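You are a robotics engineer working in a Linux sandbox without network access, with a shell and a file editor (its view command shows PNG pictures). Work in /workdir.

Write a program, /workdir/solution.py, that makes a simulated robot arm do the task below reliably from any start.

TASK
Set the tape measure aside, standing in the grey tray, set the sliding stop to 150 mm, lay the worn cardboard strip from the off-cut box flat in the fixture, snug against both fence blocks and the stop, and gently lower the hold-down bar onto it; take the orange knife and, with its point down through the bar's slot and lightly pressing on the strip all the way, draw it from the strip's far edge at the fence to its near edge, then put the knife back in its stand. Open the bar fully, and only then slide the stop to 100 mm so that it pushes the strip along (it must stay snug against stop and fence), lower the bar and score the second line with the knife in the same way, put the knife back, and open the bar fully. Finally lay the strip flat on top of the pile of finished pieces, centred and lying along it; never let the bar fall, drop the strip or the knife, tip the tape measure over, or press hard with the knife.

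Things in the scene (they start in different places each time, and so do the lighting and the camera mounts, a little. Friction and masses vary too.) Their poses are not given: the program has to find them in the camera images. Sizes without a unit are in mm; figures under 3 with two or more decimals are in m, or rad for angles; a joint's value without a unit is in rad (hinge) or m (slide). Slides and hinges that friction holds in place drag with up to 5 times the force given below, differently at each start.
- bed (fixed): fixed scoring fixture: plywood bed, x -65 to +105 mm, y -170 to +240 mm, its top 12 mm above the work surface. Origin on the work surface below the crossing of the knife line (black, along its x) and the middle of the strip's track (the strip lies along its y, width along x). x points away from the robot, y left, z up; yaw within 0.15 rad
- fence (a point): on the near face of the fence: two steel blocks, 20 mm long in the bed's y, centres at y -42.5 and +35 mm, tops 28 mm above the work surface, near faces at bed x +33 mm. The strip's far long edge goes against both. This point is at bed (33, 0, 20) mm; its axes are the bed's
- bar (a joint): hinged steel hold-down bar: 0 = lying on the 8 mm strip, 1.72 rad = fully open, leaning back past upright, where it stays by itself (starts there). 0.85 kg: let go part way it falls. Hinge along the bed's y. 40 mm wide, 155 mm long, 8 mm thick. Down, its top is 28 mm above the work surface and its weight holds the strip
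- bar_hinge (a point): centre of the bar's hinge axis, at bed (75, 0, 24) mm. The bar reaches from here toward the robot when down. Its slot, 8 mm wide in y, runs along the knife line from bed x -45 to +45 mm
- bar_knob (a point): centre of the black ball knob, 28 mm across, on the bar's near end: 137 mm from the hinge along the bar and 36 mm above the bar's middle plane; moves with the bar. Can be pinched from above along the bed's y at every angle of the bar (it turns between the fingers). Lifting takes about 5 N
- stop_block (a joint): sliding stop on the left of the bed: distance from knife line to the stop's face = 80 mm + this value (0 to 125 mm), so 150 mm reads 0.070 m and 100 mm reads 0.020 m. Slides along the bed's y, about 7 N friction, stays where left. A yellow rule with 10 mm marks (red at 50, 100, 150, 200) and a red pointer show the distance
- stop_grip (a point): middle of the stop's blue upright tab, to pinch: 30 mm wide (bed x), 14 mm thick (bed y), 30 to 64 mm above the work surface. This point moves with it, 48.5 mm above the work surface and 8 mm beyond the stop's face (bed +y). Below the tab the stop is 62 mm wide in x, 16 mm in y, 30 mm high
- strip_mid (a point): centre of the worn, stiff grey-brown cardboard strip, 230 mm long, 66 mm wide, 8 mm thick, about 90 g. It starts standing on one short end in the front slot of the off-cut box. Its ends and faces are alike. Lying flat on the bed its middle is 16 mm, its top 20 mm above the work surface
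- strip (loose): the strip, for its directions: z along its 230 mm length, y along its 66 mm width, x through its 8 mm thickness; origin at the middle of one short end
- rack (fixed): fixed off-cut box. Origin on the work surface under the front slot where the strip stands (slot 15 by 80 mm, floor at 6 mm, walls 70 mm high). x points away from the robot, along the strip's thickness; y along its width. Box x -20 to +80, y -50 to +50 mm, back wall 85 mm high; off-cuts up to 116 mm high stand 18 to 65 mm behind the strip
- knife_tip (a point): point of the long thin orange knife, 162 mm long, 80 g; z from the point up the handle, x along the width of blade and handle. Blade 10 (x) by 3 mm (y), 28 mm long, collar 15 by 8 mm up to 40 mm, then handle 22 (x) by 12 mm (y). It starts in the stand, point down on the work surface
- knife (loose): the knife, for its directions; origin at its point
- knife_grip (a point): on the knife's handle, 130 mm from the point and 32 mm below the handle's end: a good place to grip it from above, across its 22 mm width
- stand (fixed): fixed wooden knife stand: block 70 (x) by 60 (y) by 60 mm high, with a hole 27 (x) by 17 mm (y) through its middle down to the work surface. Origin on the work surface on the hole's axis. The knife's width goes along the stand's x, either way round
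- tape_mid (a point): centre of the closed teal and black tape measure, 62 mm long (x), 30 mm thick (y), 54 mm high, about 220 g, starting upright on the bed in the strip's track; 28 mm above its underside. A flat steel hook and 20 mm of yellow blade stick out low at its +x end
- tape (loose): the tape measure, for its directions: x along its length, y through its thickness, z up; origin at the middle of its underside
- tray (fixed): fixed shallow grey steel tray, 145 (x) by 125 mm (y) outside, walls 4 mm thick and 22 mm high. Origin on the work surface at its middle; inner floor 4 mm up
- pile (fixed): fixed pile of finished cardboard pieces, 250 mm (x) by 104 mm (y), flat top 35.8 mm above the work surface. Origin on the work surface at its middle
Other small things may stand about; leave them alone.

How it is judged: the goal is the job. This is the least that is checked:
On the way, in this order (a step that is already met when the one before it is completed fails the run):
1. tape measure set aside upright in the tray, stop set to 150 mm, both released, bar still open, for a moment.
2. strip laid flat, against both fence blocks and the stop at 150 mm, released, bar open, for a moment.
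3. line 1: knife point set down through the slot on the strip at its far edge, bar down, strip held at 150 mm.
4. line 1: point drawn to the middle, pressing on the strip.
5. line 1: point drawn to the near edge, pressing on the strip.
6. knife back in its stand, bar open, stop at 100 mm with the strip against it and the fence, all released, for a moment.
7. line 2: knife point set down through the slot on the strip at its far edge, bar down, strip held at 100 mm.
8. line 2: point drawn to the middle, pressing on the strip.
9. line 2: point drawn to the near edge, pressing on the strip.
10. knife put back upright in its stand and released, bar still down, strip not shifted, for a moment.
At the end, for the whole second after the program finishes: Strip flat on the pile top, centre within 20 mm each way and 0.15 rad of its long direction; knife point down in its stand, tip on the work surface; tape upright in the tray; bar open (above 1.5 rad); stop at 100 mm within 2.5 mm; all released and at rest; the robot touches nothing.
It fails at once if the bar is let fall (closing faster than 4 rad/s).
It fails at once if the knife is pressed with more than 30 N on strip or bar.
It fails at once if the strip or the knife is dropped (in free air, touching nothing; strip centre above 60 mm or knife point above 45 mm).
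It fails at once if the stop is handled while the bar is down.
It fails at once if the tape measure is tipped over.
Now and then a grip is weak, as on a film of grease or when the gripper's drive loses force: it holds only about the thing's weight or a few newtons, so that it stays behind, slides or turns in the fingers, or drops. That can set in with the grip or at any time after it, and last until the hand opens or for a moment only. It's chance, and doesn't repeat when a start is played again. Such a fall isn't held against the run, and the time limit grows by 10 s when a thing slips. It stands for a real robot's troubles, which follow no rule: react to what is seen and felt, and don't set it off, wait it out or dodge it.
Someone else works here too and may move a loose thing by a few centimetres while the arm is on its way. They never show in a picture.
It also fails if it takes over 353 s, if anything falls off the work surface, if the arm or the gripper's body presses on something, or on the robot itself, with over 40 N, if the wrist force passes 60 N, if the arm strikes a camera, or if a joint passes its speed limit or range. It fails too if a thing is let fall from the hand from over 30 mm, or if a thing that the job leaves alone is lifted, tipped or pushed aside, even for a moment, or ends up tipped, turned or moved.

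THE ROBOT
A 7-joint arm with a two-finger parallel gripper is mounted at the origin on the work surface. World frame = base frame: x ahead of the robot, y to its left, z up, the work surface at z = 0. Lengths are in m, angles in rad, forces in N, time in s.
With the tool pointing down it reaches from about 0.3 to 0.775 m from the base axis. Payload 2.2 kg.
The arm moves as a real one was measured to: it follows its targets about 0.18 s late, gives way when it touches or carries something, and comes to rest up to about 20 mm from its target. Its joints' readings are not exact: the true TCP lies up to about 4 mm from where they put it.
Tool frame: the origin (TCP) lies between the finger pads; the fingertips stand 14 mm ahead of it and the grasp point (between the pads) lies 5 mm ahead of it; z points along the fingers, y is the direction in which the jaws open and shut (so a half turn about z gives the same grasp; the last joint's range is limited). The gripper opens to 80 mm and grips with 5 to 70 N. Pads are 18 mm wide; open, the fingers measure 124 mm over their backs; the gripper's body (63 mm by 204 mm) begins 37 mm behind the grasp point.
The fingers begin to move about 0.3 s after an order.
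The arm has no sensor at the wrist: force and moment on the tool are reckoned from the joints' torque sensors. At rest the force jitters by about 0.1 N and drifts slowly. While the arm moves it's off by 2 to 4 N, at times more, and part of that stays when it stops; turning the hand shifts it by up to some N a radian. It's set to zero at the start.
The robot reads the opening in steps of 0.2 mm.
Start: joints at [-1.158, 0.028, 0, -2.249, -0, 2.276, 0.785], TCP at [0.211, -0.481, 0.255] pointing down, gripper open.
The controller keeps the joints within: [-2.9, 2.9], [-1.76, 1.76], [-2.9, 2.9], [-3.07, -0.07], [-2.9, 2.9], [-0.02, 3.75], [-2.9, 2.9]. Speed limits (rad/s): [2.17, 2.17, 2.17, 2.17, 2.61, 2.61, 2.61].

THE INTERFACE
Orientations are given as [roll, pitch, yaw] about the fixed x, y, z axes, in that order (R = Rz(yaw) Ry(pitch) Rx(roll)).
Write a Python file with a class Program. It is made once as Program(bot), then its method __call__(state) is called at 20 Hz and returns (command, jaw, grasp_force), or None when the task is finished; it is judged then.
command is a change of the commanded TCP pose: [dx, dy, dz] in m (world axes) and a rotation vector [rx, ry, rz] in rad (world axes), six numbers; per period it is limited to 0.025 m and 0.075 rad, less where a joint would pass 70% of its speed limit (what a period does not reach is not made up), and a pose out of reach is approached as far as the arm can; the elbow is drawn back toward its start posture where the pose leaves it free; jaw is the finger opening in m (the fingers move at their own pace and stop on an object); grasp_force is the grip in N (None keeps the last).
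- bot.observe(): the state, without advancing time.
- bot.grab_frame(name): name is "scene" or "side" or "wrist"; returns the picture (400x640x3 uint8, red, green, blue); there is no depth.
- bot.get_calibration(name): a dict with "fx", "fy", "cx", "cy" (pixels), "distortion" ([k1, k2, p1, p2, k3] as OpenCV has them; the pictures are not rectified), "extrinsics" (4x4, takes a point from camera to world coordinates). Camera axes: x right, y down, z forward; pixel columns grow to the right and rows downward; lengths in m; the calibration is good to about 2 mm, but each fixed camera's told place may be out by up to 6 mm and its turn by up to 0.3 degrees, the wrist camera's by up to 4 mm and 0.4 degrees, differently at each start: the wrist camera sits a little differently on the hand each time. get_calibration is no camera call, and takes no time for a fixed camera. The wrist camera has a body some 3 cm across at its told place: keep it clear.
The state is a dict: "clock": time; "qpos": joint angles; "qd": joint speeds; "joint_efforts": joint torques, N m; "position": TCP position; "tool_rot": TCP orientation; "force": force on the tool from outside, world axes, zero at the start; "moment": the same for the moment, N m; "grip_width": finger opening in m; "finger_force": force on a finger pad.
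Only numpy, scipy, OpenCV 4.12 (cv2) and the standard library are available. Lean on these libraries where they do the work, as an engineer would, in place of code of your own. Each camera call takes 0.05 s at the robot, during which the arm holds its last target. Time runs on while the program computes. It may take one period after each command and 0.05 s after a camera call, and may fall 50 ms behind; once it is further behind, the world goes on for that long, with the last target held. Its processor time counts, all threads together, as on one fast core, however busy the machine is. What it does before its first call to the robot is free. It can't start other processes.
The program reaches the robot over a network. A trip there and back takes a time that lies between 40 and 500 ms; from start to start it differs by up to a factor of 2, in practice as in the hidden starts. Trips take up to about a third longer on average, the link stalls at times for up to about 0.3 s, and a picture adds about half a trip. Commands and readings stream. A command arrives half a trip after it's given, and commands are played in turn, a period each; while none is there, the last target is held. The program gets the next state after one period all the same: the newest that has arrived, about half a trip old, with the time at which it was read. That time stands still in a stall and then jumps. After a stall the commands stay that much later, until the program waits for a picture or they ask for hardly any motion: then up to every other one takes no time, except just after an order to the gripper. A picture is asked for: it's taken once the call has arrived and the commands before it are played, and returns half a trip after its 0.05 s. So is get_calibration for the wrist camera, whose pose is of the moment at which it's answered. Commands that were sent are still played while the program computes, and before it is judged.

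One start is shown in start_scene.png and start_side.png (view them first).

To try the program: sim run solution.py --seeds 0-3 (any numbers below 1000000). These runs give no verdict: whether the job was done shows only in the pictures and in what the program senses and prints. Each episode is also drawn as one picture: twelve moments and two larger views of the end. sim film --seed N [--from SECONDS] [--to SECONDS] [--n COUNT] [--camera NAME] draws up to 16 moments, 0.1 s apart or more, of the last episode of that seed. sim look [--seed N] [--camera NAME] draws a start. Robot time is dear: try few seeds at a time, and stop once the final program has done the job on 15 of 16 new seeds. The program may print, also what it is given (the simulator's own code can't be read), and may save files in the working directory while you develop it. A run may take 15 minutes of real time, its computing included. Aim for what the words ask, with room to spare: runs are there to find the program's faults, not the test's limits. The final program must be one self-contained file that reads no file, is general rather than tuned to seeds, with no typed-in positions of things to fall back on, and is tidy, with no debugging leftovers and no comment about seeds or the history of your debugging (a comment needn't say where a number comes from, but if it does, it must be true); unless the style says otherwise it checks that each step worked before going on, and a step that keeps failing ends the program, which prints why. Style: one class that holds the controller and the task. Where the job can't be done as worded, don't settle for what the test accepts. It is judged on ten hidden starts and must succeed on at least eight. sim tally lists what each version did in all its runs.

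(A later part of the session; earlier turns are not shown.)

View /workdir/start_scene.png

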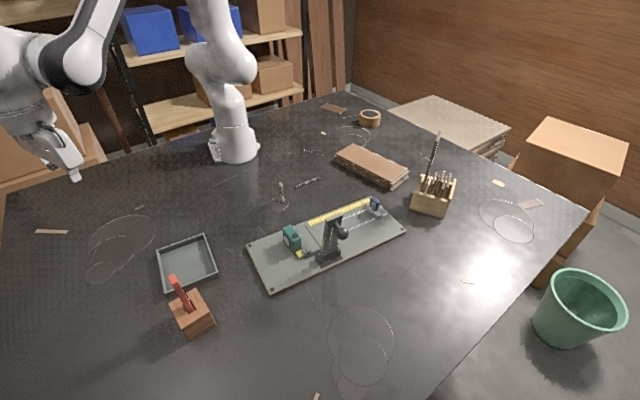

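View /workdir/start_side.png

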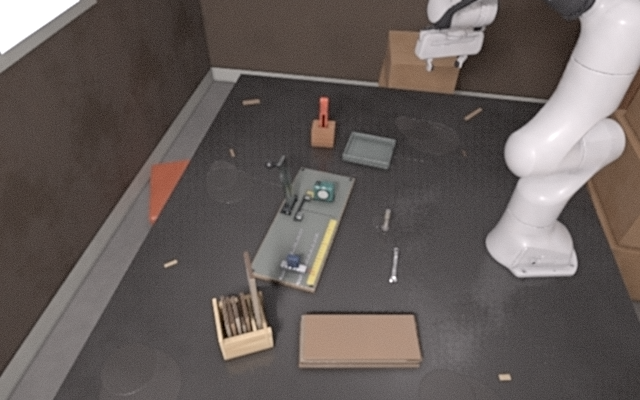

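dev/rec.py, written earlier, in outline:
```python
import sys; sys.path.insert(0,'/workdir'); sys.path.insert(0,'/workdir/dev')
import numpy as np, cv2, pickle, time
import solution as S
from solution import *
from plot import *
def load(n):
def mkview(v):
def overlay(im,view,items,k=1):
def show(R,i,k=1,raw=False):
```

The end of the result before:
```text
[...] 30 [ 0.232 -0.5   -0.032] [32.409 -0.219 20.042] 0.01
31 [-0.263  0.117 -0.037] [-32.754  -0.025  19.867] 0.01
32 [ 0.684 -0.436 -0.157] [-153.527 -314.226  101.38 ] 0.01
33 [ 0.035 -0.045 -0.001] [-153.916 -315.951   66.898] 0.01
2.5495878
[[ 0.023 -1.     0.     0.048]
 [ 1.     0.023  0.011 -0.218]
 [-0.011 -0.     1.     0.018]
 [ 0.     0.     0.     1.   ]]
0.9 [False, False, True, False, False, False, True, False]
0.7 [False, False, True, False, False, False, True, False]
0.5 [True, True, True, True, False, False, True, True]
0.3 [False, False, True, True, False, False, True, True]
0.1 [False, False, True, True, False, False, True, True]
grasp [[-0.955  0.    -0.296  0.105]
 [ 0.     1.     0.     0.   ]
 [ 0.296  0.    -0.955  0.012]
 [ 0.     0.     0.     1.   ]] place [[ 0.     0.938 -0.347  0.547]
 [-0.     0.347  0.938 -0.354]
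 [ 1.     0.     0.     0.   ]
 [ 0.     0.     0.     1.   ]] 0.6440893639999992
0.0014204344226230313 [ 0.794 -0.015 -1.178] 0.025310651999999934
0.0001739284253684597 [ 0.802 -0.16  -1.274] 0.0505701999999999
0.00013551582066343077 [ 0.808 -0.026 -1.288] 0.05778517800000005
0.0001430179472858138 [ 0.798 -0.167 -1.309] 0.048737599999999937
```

```bash
cd /workdir && mk(){ (cat dev/logged.py; echo "INJECT=$2; STOP_AT='$3'"; cat dev/inject.py) > dev/$1.py; }
mk injB "[(['stow_knife','hover_knife'],0.7),(['pile_strip','move_strip','move'],2.0)]" none
sim run dev/injB.py --seeds 7,8
```

```text
seed 7: ran (342.39 s, 5.62 s of it while the program computed)
  peaks (forces smoothed over 0.04 s; joint_speed as a share of its limit): {'wrist_N': 12.73, 'joint_speed': 0.61}
  printed:
    LOG /workdir/data/r18.pkl
     33 s  Tape measure stands in the tray, 3 mm from its middle.
     51 s  Stop at 148.2 mm, moved with 13 N.
     62 s  Stop at 151.4 mm, moved with 12 N.
     76 s  Stop at 148.5 mm, moved with 13 N.
     76 s  Trouble in set_stop: the stop won't come to its mark.
     90 s  Stop at 151.1 mm, moved with 13 N.
    125 s  Strip lies -0.2 mm from the fence, 0.7 mm from the stop.
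    137 s  Bar is down.
    149 s  in hand [ 0.357 -0.35  -0.074] 0.97
    152 s  in hand [-0.019  0.057 -0.013] 0.97
    154 s  in hand [-0.042 -0.323 -0.027] 0.99
    160 s  in hand [ 0.147  0.145 -0.018] 0.98
    160 s  Scored from 33.6 to -32.8 mm with 3 to 6 N.
    160 s  [33.564 -0.005 19.759] [-32.771   0.194  19.695]
    INJECT (['stow_knife', 'hover_knife'], 0.7) 161.1
    WEAK 161.6 0.0 23.8 ['stow_knife', 'hover_knife']
    162 s  Trouble in stow_knife: the knife slipped from the fingers.
    firm 162.2 0.0 12.7 ['back_off', 'rest']
    185 s  in hand [-0.819 -1.073 -2.364] 0.97
    187 s  in hand [ 1.123 -0.036 -1.886] 0.97
    189 s  in hand [-0.013  0.042 -0.004] 0.97
    199 s  Knife is back in its stand.
    211 s  Bar is open.
    224 s  Stop at 100.2 mm, moved with 12 N.
    228 s  Strip lies -0.2 mm from the fence, 0.4 mm from the stop.
    241 s  Bar is down.
    WEAK 248.4 45.0 21.6 ['score_line', 'move']
    249 s  Trouble in score_line: the knife slipped from the fingers.
    firm 249.2 0.0 14.1 ['back_off', 'rest']
    261 s  in hand [-1.276  0.746 -0.945] 0.99
    264 s  in hand [-0.016  0.048 -0.031] 0.98
    266 s  in hand [-0.073 -0.276 -0.039] 0.97
    272 s  in hand [0.148 0.134 0.009] 0.98
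    272 s  Scored from 32.5 to -32.8 mm with 3 to 7 N.
    272 s  [32.517 -0.231 20.63 ] [-32.796  -0.094  20.49 ]
    276 s  in hand [-0.507 -0.249  0.098] 0.98
    278 s  in hand [0.122 0.02  0.014] 0.99
    285 s  Knife is back in its stand.
    296 s  Bar is open.
    304 s  gaps (array([-0., -0.]), np.float64(0.00026554668487430155))
    INJECT (['pile_strip', 'move_strip', 'move'], 2.0) 310.4
    WEAK 310.8 0.0 66.7 ['pile_strip', 'move_strip']
    311 s  Trouble in pile_strip: the strip slipped from the fingers.
    firm 311.4 0.0 57.0 ['back_off', 'rest']
    325 s  gaps (array([0.244, 0.114]), np.float64(0.04305082012607339))
    341 s  Strip lies on the pile, 2 mm and 0.00 rad from its middle.
    341 s  Done.
    survey@0 calibrate@0 set_tape_aside@16 feel_bed@32 set_stop@37 back_off@76 set_stop@78 lay_strip@90 snug_strip@109 swing_bar@124 score_line@137 stow_knife@160 back_off@162 stow_knife@163 swing_bar@199 set_stop@211 snug_strip@224 swing_bar@228 score_line@241 back_off@249 score_line@250 stow_knife@272 swing_bar@285 pile_strip@296 back_off@311 pile_strip@314 end@341
    errors [ -0.477  -9.135   0.048  -2.796  -0.358  -1.405  25.727  -2.278 -42.688   1.687  -0.761   1.994   4.452   0.623  -0.972]
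seed 8: ran (178.66 s, 3.12 s of it while the program computed)
  peaks (forces smoothed over 0.04 s; joint_speed as a share of its limit): {'wrist_N': 13.02, 'joint_speed': 0.6}
  printed:
    LOG /workdir/data/r17.pkl
     32 s  Tape measure stands in the tray, 1 mm from its middle.
     49 s  Stop at 150.9 mm, moved with 12 N.
     84 s  Strip lies -0.3 mm from the fence, 0.9 mm from the stop.
     96 s  Bar is down.
    108 s  in hand [ 0.26   0.051 -0.62 ] 0.98
    111 s  in hand [0.021 0.026 0.003] 0.98
    113 s  in hand [ 0.108 -0.35  -0.037] 0.98
    119 s  in hand [-0.284  0.139 -0.003] 0.98
    119 s  Scored from 32.4 to -33.0 mm with 5 to 8 N.
    119 s  [32.408 -0.032 19.927] [-32.972  -1.094  19.746]
    INJECT (['stow_knife', 'hover_knife'], 0.7) 120.1
    WEAK 120.5 7.3 22.0 ['stow_knife', 'hover_knife']
    121 s  Trouble in stow_knife: the knife slipped from the fingers.
    firm 121.0 0.0 15.9 ['back_off', 'rest']
    WEAK 141.4 9.3 21.8 ['stow_knife', 'hover_knife']
    142 s  Trouble in stow_knife: the knife slipped from the fingers.
    firm 141.5 0.0 14.5 ['back_off', 'rest']
    WEAK 165.4 52.4 21.3 ['stow_knife', 'hover_knife']
    firm 165.5 70.0 21.1 ['stow_knife', 'hover_knife']
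    167 s  in hand [-7.543 -1.327  9.478] 0.87
    169 s  in hand [ 1.646 -0.206 -1.517] 0.84
    171 s  in hand [-0.298  0.012  0.27 ] 0.84
    171 s  Trouble in stow_knife: something is in the way.
    175 s  in hand [-0.09  -0.075  0.079] 0.85
    177 s  in hand [ 0.535 -0.048 -0.502] 0.84
    177 s  Trouble in stow_knife: something is in the way.
    177 s  Giving up: stow_knife keeps failing.
    survey@0 calibrate@0 set_tape_aside@16 feel_bed@32 set_stop@36 lay_strip@49 snug_strip@68 swing_bar@84 score_line@96 stow_knife@118 back_off@121 stow_knife@122 back_off@142 stow_knife@143 back_off@171 stow_knife@173 end@177
    errors [  4.611   2.736   6.73   -2.313   4.451  -1.805  26.428  -0.581 -53.013   1.883  -1.851   1.258   1.47   -0.345  -1.584]
seed 7 drawn, picture: /workdir/pics/film_37_7.png
seed 8 drawn, picture: /workdir/pics/film_37_8.png
2 run
```

```bash
cd /workdir && python3 dev/rec.py 18 m 42 76; python3 dev/rec.py 17 l | tail -12; python3 dev/rec.py 17 21:32 1
```

View /workdir/pics/b.png

View /workdir/pics/a.png

```text
20 118.9 watch_knife<score_line
21 126.1 look_down_on<find_fallen
22 128.9 look_down_on<find_fallen
23 130.9 look_down_on<find_fallen
24 148.4 look_down_on<find_fallen
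25 150.8 look_down_on<find_fallen
26 152.7 look_down_on<find_fallen
27 167.3 watch_knife<hover_knife
28 169.2 watch_knife<hover_knife
29 170.8 watch_knife<hover_knife
30 174.7 watch_knife<hover_knife
31 176.6 watch_knife<hover_knife
```

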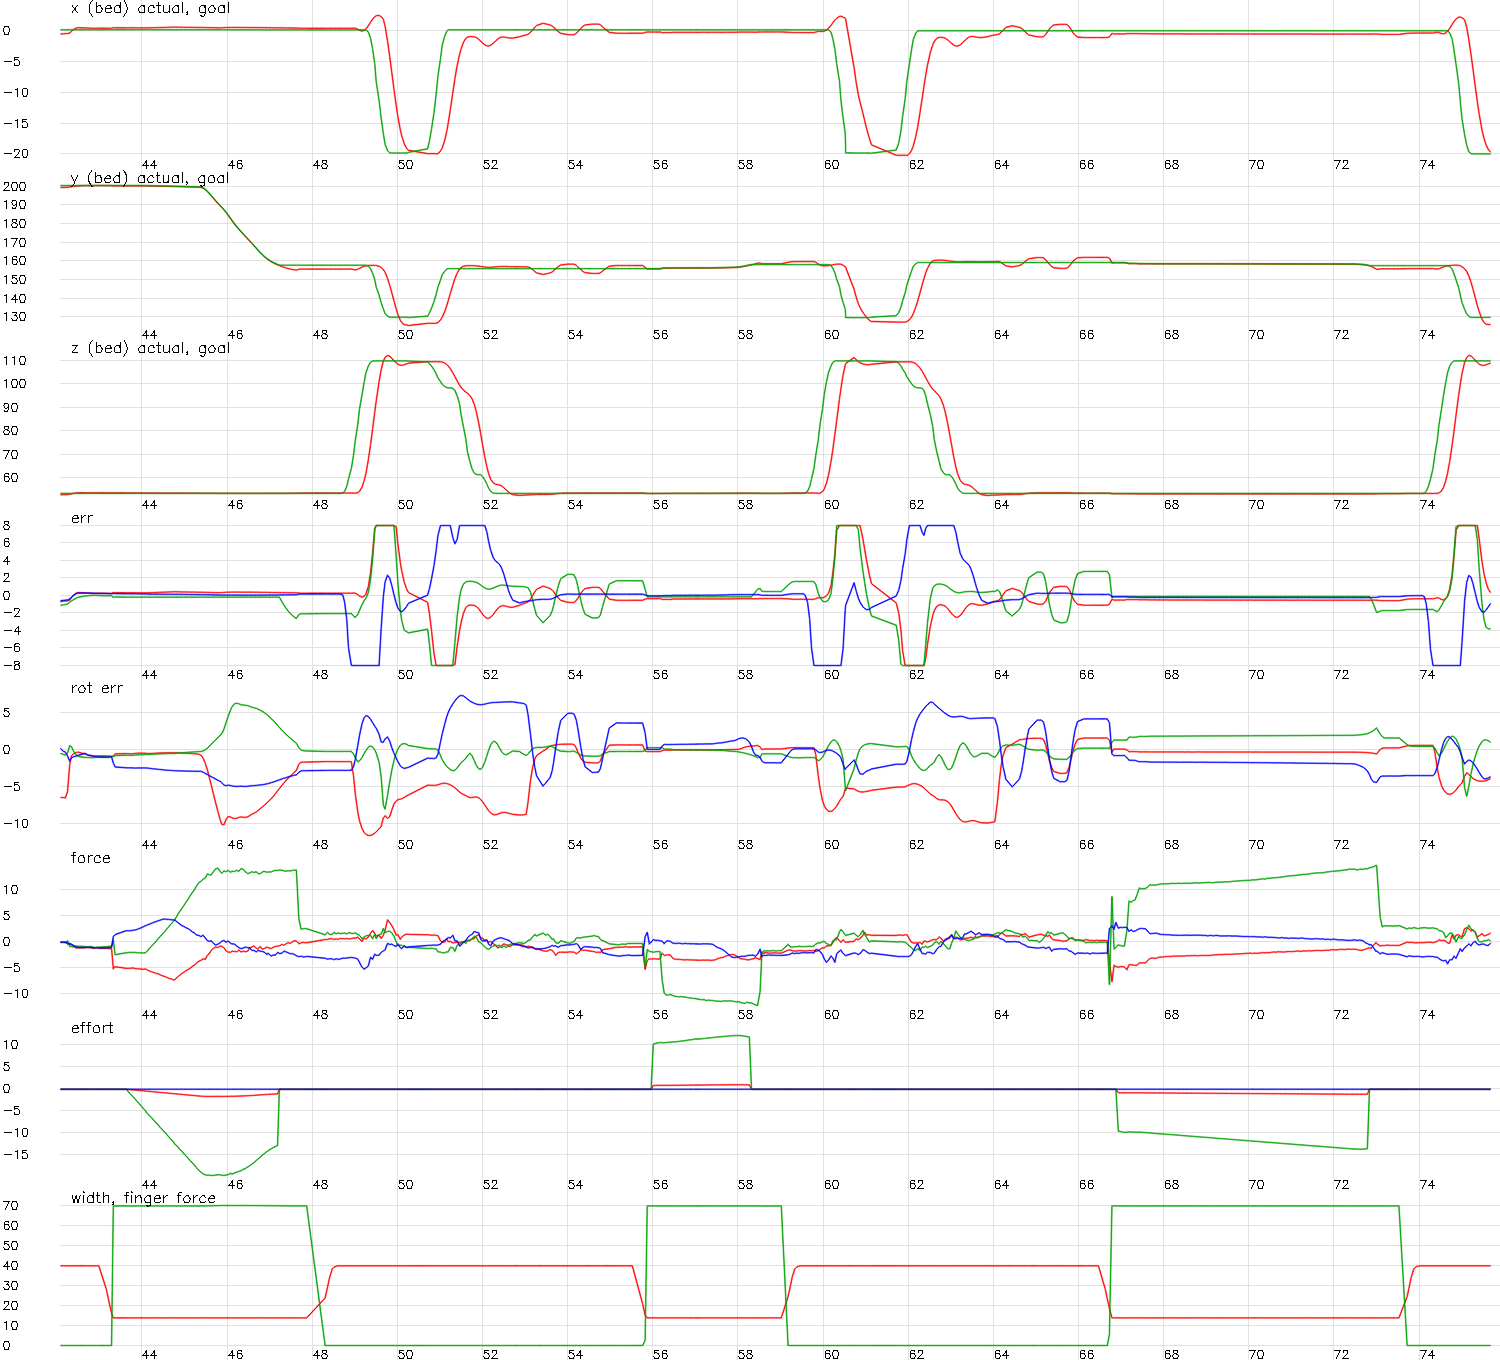

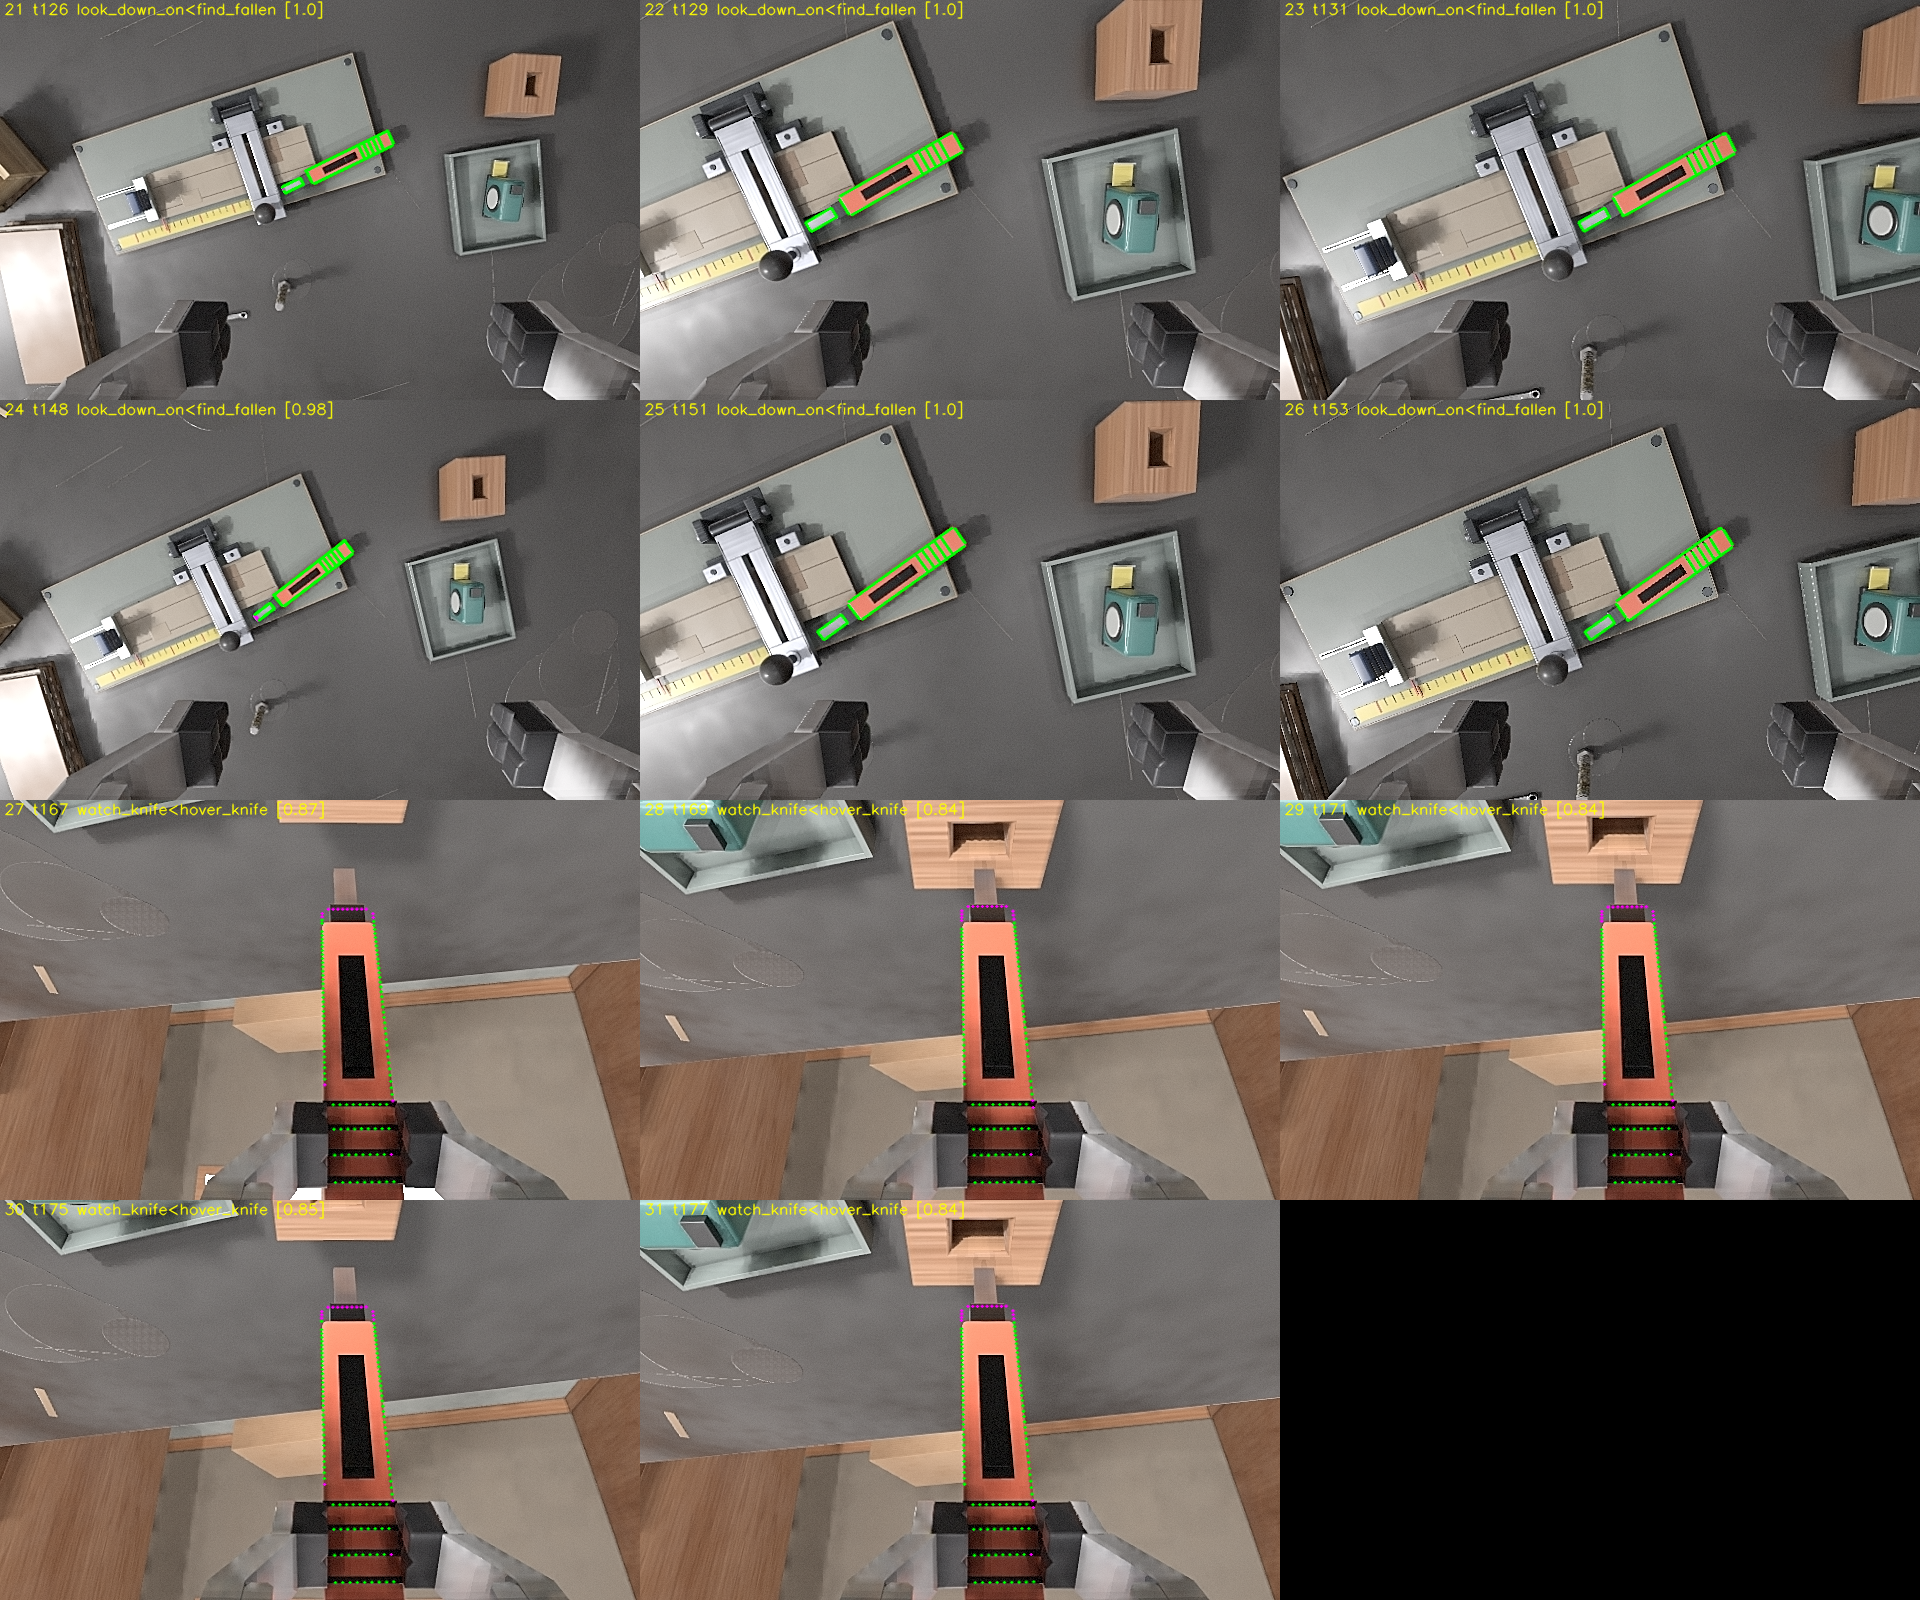

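```bash
cd /workdir && cat > dev/an21.py <<'E'
from rec import *
for n in sys.argv[1:]:
    R=load(n); T=R['tick']; seq=[]; print('RUN',n); its=[]
    for a,b in zip(T,T[1:]):
        if 'settle' in a[7] and a[7][-2:]==['rest','wait'] and b[7]!=a[7]:
            e=twist(a[1],kinematics(b[0]['qpos']+b[5])[0]); seq.append(e)
        if 'settle' in a[7] and 'settle' not in b[7]:
            its.append(len(seq))
            if len(seq)>2: print('  %.0f'%a[0]['clock'],a[7][0],*['(%.1f %.1f %.1f)'%tuple(e[:3]*1e3) for e in seq])
            seq=[]
    print(its)
E
python3 dev/an21.py 13 14 15 17 18
python3 - <<'E'
import sys; sys.path.insert(0,'/workdir/dev')
from rec import *
# friction per joint and run, from the arm's state while at rest in free space
for n in (4,5,6,7,8,13,14,15,17,18):
    R=load(n); T=R['tick']
    if len(T)<1200: continue
    q=T[0][0]['qpos'].copy(); cmd=[]
    for x in T:
        now,J,K=kinematics(q); q=q+joint_step(q,J,twist(now,x[2])); cmd.append(q)
    cmd=np.array(cmd); real=np.array([x[0]['qpos'] for x in T]); qd=np.array([x[0]['qd'] for x in T])
    rows=[];y=[]; side=np.zeros(7)
    for i in range(1,len(T)-1):
        side=np.where(np.abs(qd[i])>.01,np.sign(qd[i]),side); a,b=T[i],T[i+1]
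        if a[7][-2:]==['rest','wait'] and b[7]!=a[7] and 'touch' not in a[7] and 'set_jaw' not in a[7] and not a[3].any():
            _,J,K=kinematics(cmd[i]); e=twist(kinematics(b[0]['qpos'])[0],a[2]); C=J@np.linalg.inv(K)
            w=np.array([1,1,1,.2,.2,.2])[:,None]
            rows.append(w*np.c_[C*side*FRICTION,C@J[2],C@WRIST_BIAS]); y.append(w[:,0]*e)
    A=np.vstack(rows); A=np.c_[A[:,0]+A[:,2],A[:,[1,3,4,5,6,7,8]]]; y=np.concatenate(y)
    r=least_squares(lambda p:A@p-y,np.ones(8),loss='soft_l1',f_scale=5e-4); print(n,len(rows),r.x.round(2),np.median(np.abs(r.fun)).round(4))
E
```

```text
RUN 13
  58 lay_strip (-0.6 -1.1 -1.2) (-0.5 -0.5 -1.4) (0.1 0.1 -0.3)
  110 score_line (-1.4 0.2 -2.0) (-0.2 0.2 0.6) (0.1 -0.3 1.1) (0.0 0.2 0.7)
  124 stow_knife (-1.0 0.9 -2.2) (0.4 -0.1 0.9) (-0.2 0.0 0.4)
  186 score_line (-1.1 0.1 -1.8) (0.0 0.1 0.4) (-0.0 -0.2 0.6)
  200 stow_knife (-0.9 0.9 -2.1) (0.4 -0.1 0.7) (-0.2 -0.0 0.4)
[1, 2, 3, 2, 2, 2, 2, 2, 4, 3, 1, 2, 2, 2, 3, 3, 1, 2]
RUN 14
  79 lay_strip (-0.6 -1.2 -1.2) (-0.6 -0.7 -1.4) (0.1 0.1 -0.4)
  102 snug_strip (-0.4 -1.0 1.7) (-0.5 -0.9 0.2) (-0.5 -0.8 0.2) (0.8 1.0 -0.1) (1.1 0.2 -0.1)
  149 score_line (-1.0 0.1 -1.9) (-0.6 0.1 -0.9) (-0.0 -0.1 -0.2)
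  163 stow_knife (-0.9 0.9 -2.1) (0.4 0.5 0.7) (0.0 -0.1 0.4)
  172 stow_knife (0.1 1.1 -2.6) (-0.7 -0.2 -2.5) (-0.3 -0.5 -0.2)
  180 stow_knife (-0.0 0.9 -2.4) (-0.3 0.4 -2.2) (-0.0 -0.2 -0.4)
  187 stow_knife (0.0 0.9 -2.3) (-0.3 0.4 -2.3) (-0.0 -0.1 -0.3)
[1, 1, 1, 2, 3, 5, 2, 2, 2, 2, 3, 3, 3, 3, 3]
RUN 15
  60 lay_strip (-0.6 -1.1 -1.1) (-0.6 -0.5 -1.4) (0.0 0.0 -0.4)
  146 score_line (-1.2 1.0 -0.6) (-0.4 0.6 1.1) (0.3 0.5 1.0) (0.2 0.5 -0.0)
[1, 2, 3, 2, 2, 2, 2, 2, 4]
RUN 17
  56 lay_strip (-0.5 -1.2 -0.9) (-0.4 -0.6 -1.4) (-0.0 0.1 -0.2)
  80 snug_strip (-1.0 1.3 -1.1) (0.2 -4.6 -0.1) (0.3 2.8 0.0) (-0.1 -1.2 -0.0) (0.0 -0.1 0.1)
  110 score_line (-1.1 0.1 -1.8) (0.1 0.2 0.5) (-0.0 -0.2 0.6)
  139 stow_knife (-1.3 1.6 0.1) (-0.9 1.2 -1.7) (-0.4 0.3 -1.3) (0.0 -0.0 -0.4)
  162 stow_knife (-1.5 1.6 -0.3) (-0.0 -0.4 -1.0) (0.8 0.4 -0.6) (-0.0 -0.3 -0.8) (0.1 -0.1 -0.1)
[1, 2, 3, 2, 2, 5, 2, 2, 3, 4, 5, 2, 2, 2]
RUN 18
  55 set_stop (-1.3 1.2 -0.5) (0.5 -2.3 -0.5) (-0.4 1.9 0.1) (0.6 -2.2 0.2) (-0.3 1.3 0.2)
  66 set_stop (-1.1 0.4 -0.6) (0.4 -1.8 -0.5) (-0.5 2.1 0.1) (0.7 -2.9 0.3) (-0.8 2.6 0.1)
  83 set_stop (-1.0 0.2 -0.6) (0.3 -1.2 -0.5) (-0.2 0.7 0.1)
  97 lay_strip (-0.6 -1.3 -1.4) (-0.4 -0.7 -1.4) (0.0 -0.1 -0.3)
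  120 snug_strip (-1.0 1.3 -0.9) (0.0 -1.5 -0.2) (-0.0 0.1 0.0)
  152 score_line (-1.1 0.2 -1.8) (-0.1 0.2 0.3) (0.1 -0.3 0.9) (-0.1 0.1 0.5)
  263 score_line (-1.2 0.0 -1.8) (0.7 0.2 0.4) (-0.4 -0.3 -0.1)
  278 stow_knife (-0.9 0.7 -2.1) (-0.1 0.1 -0.8) (-0.1 0.0 0.6)
[1, 2, 5, 5, 3, 3, 2, 2, 3, 2, 2, 4, 2, 1, 2, 1, 1, 2, 2, 2, 2, 3, 3, 1, 2, 2]
5 58 [0.   0.6  0.98 0.49 0.9  0.8  2.93 0.97] 0.001
7 55 [-0.4   0.43  0.79  0.27  1.03  0.65  3.49  1.29] 0.0011
8 59 [-0.4   0.71  0.95  0.39  0.91  0.67  2.83  1.05] 0.001
13 53 [-0.31  0.65  0.85  0.28  0.88  0.5   2.43  0.91] 0.0011
14 52 [-0.12  0.47  1.04  0.28  0.95  0.76  2.12  0.83] 0.0012
15 47 [-0.02  0.66  0.95  0.63  0.92  0.84  2.4   1.05] 0.001
17 52 [-0.27  0.29  0.61  0.55  1.05  0.73  1.95  0.6 ] 0.0012
18 89 [-0.22  0.6   0.82  0.31  0.94  0.61  2.3   0.98] 0.0013
```

```bash
cd /workdir && cat > dev/an22.py <<'E'
from rec import *
rows=[]
for n in sys.argv[1:]:
    R=load(n); T=R['tick']
    for i,(a,b) in enumerate(zip(T,T[1:])):
        if a[7]==['set_stop','shove'] and b[7]!=a[7]:
            S=T[i-45:i+25]; y=np.array([(inverse(x[6])@kinematics(x[0]['qpos']+x[5])[0])[1,3]*1e3-8 for x in S]); tgt=150 if y[-1]>125 else 100
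            print(n,'%.0f'%a[0]['clock'],(y[::5]-tgt).round(1)); print('        F',np.array([x[3][1] for x in S])[::5].round(1))
E
python3 dev/an22.py 13 14 15 16 17 18
```

```text
13 49 [ 0.1  0.1  0.1  0.1  0.1  0.1  0.1  0.1  0.  -0.1 -0.3  0.2  0.2  0.3]
        F [-11.7 -11.8 -11.9 -12.  -12.2 -12.3 -12.4 -12.6 -12.7 -12.7   0.    0.    0.    0. ]
13 153 [20.  13.8  9.2  6.3  4.3  2.6  1.6  0.9  0.4 -0.   0.   0.2  0.3  0.3]
        F [-15.  -14.  -12.9 -12.5 -12.2 -11.9 -11.7 -11.6 -11.5 -11.5   0.    0.    0.    0. ]
14 69 [ 1.8  1.1  1.   1.   1.   1.   0.9  0.4  0.1 -0.1 -0.4  0.2  0.2  0.2]
        F [-12.2 -12.1 -12.3 -12.6 -12.8 -13.1 -13.3 -13.2 -13.2 -13.2   0.    0.    0.    0. ]
15 50 [ 0.4  0.4  0.4  0.4  0.4  0.4  0.4  0.4  0.1 -0.1 -0.3  0.3  0.3  0.3]
        F [-11.9 -12.1 -12.3 -12.4 -12.6 -12.8 -13.  -13.1 -13.2 -13.2   0.    0.    0.    0. ]
16 58 [34.9 29.  24.6 16.8 11.1  6.3  3.7  1.7  0.6 -0.  -0.2  0.4  0.4  0.4]
        F [-16.9 -16.5 -17.3 -16.2 -14.9 -13.5 -12.9 -12.3 -12.  -11.8   0.    0.    0.    0. ]
16 239 [24.2 17.5 11.3  6.8  4.8  2.9  1.6  0.9  0.3 -0.1 -0.3  0.2  0.2  0.2]
        F [-16.6 -16.  -14.5 -13.4 -13.2 -12.7 -12.4 -12.4 -12.3 -12.2   0.    0.    0.    0. ]
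17 46 [14.9  8.6  5.9  4.2  2.6  1.7  1.1  0.5  0.2 -0.1  0.3  0.4  0.5  0.4]
        F [-14.8 -12.8 -12.4 -12.3 -12.  -11.9 -11.9 -11.8 -11.7 -11.7   0.    0.    0.    0. ]
18 47 [41.9 41.7 41.1 35.6 29.4 22.  15.3  8.8  3.3  0.1 -1.9 -2.3 -2.2 -2.2]
        F [-14.  -16.7 -19.2 -19.5 -19.5 -19.  -18.  -16.1 -14.1 -12.8   0.    0.    0.    0. ]
18 58 [-1.9 -1.5 -1.5 -1.5 -1.5 -1.4 -1.4 -1.3 -1.   0.1  1.2  0.9  0.9  2. ]
        F [10.2 10.5 10.7 11.  11.3 11.5 11.8 12.  12.2 11.8  0.   0.   0.   0. ]
18 73 [ 0.6  0.6  0.6  0.6  0.6  0.5  0.5  0.5  0.5 -0.1 -2.2 -2.  -2.  -1.9]
        F [-12.1 -12.3 -12.5 -12.6 -12.8 -13.  -13.2 -13.4 -13.6 -13.4   0.    0.    0.    0. ]
18 87 [-1.3 -1.3 -1.3 -1.3 -1.3 -1.3 -1.2 -1.1 -0.9  0.   1.   0.7  0.7  1.1]
        F [11.5 11.8 12.1 12.4 12.6 12.9 13.2 13.4 13.5 13.2  0.   0.   0.   0. ]
18 221 [37.2 31.1 26.7 22.5 15.4  9.8  5.3  2.7  0.9 -0.1 -0.3 -0.1 -0.1 -1. ]
        F [-16.  -15.5 -16.3 -17.2 -16.1 -14.7 -13.4 -12.6 -12.  -11.7   0.    0.    0.    0. ]
```

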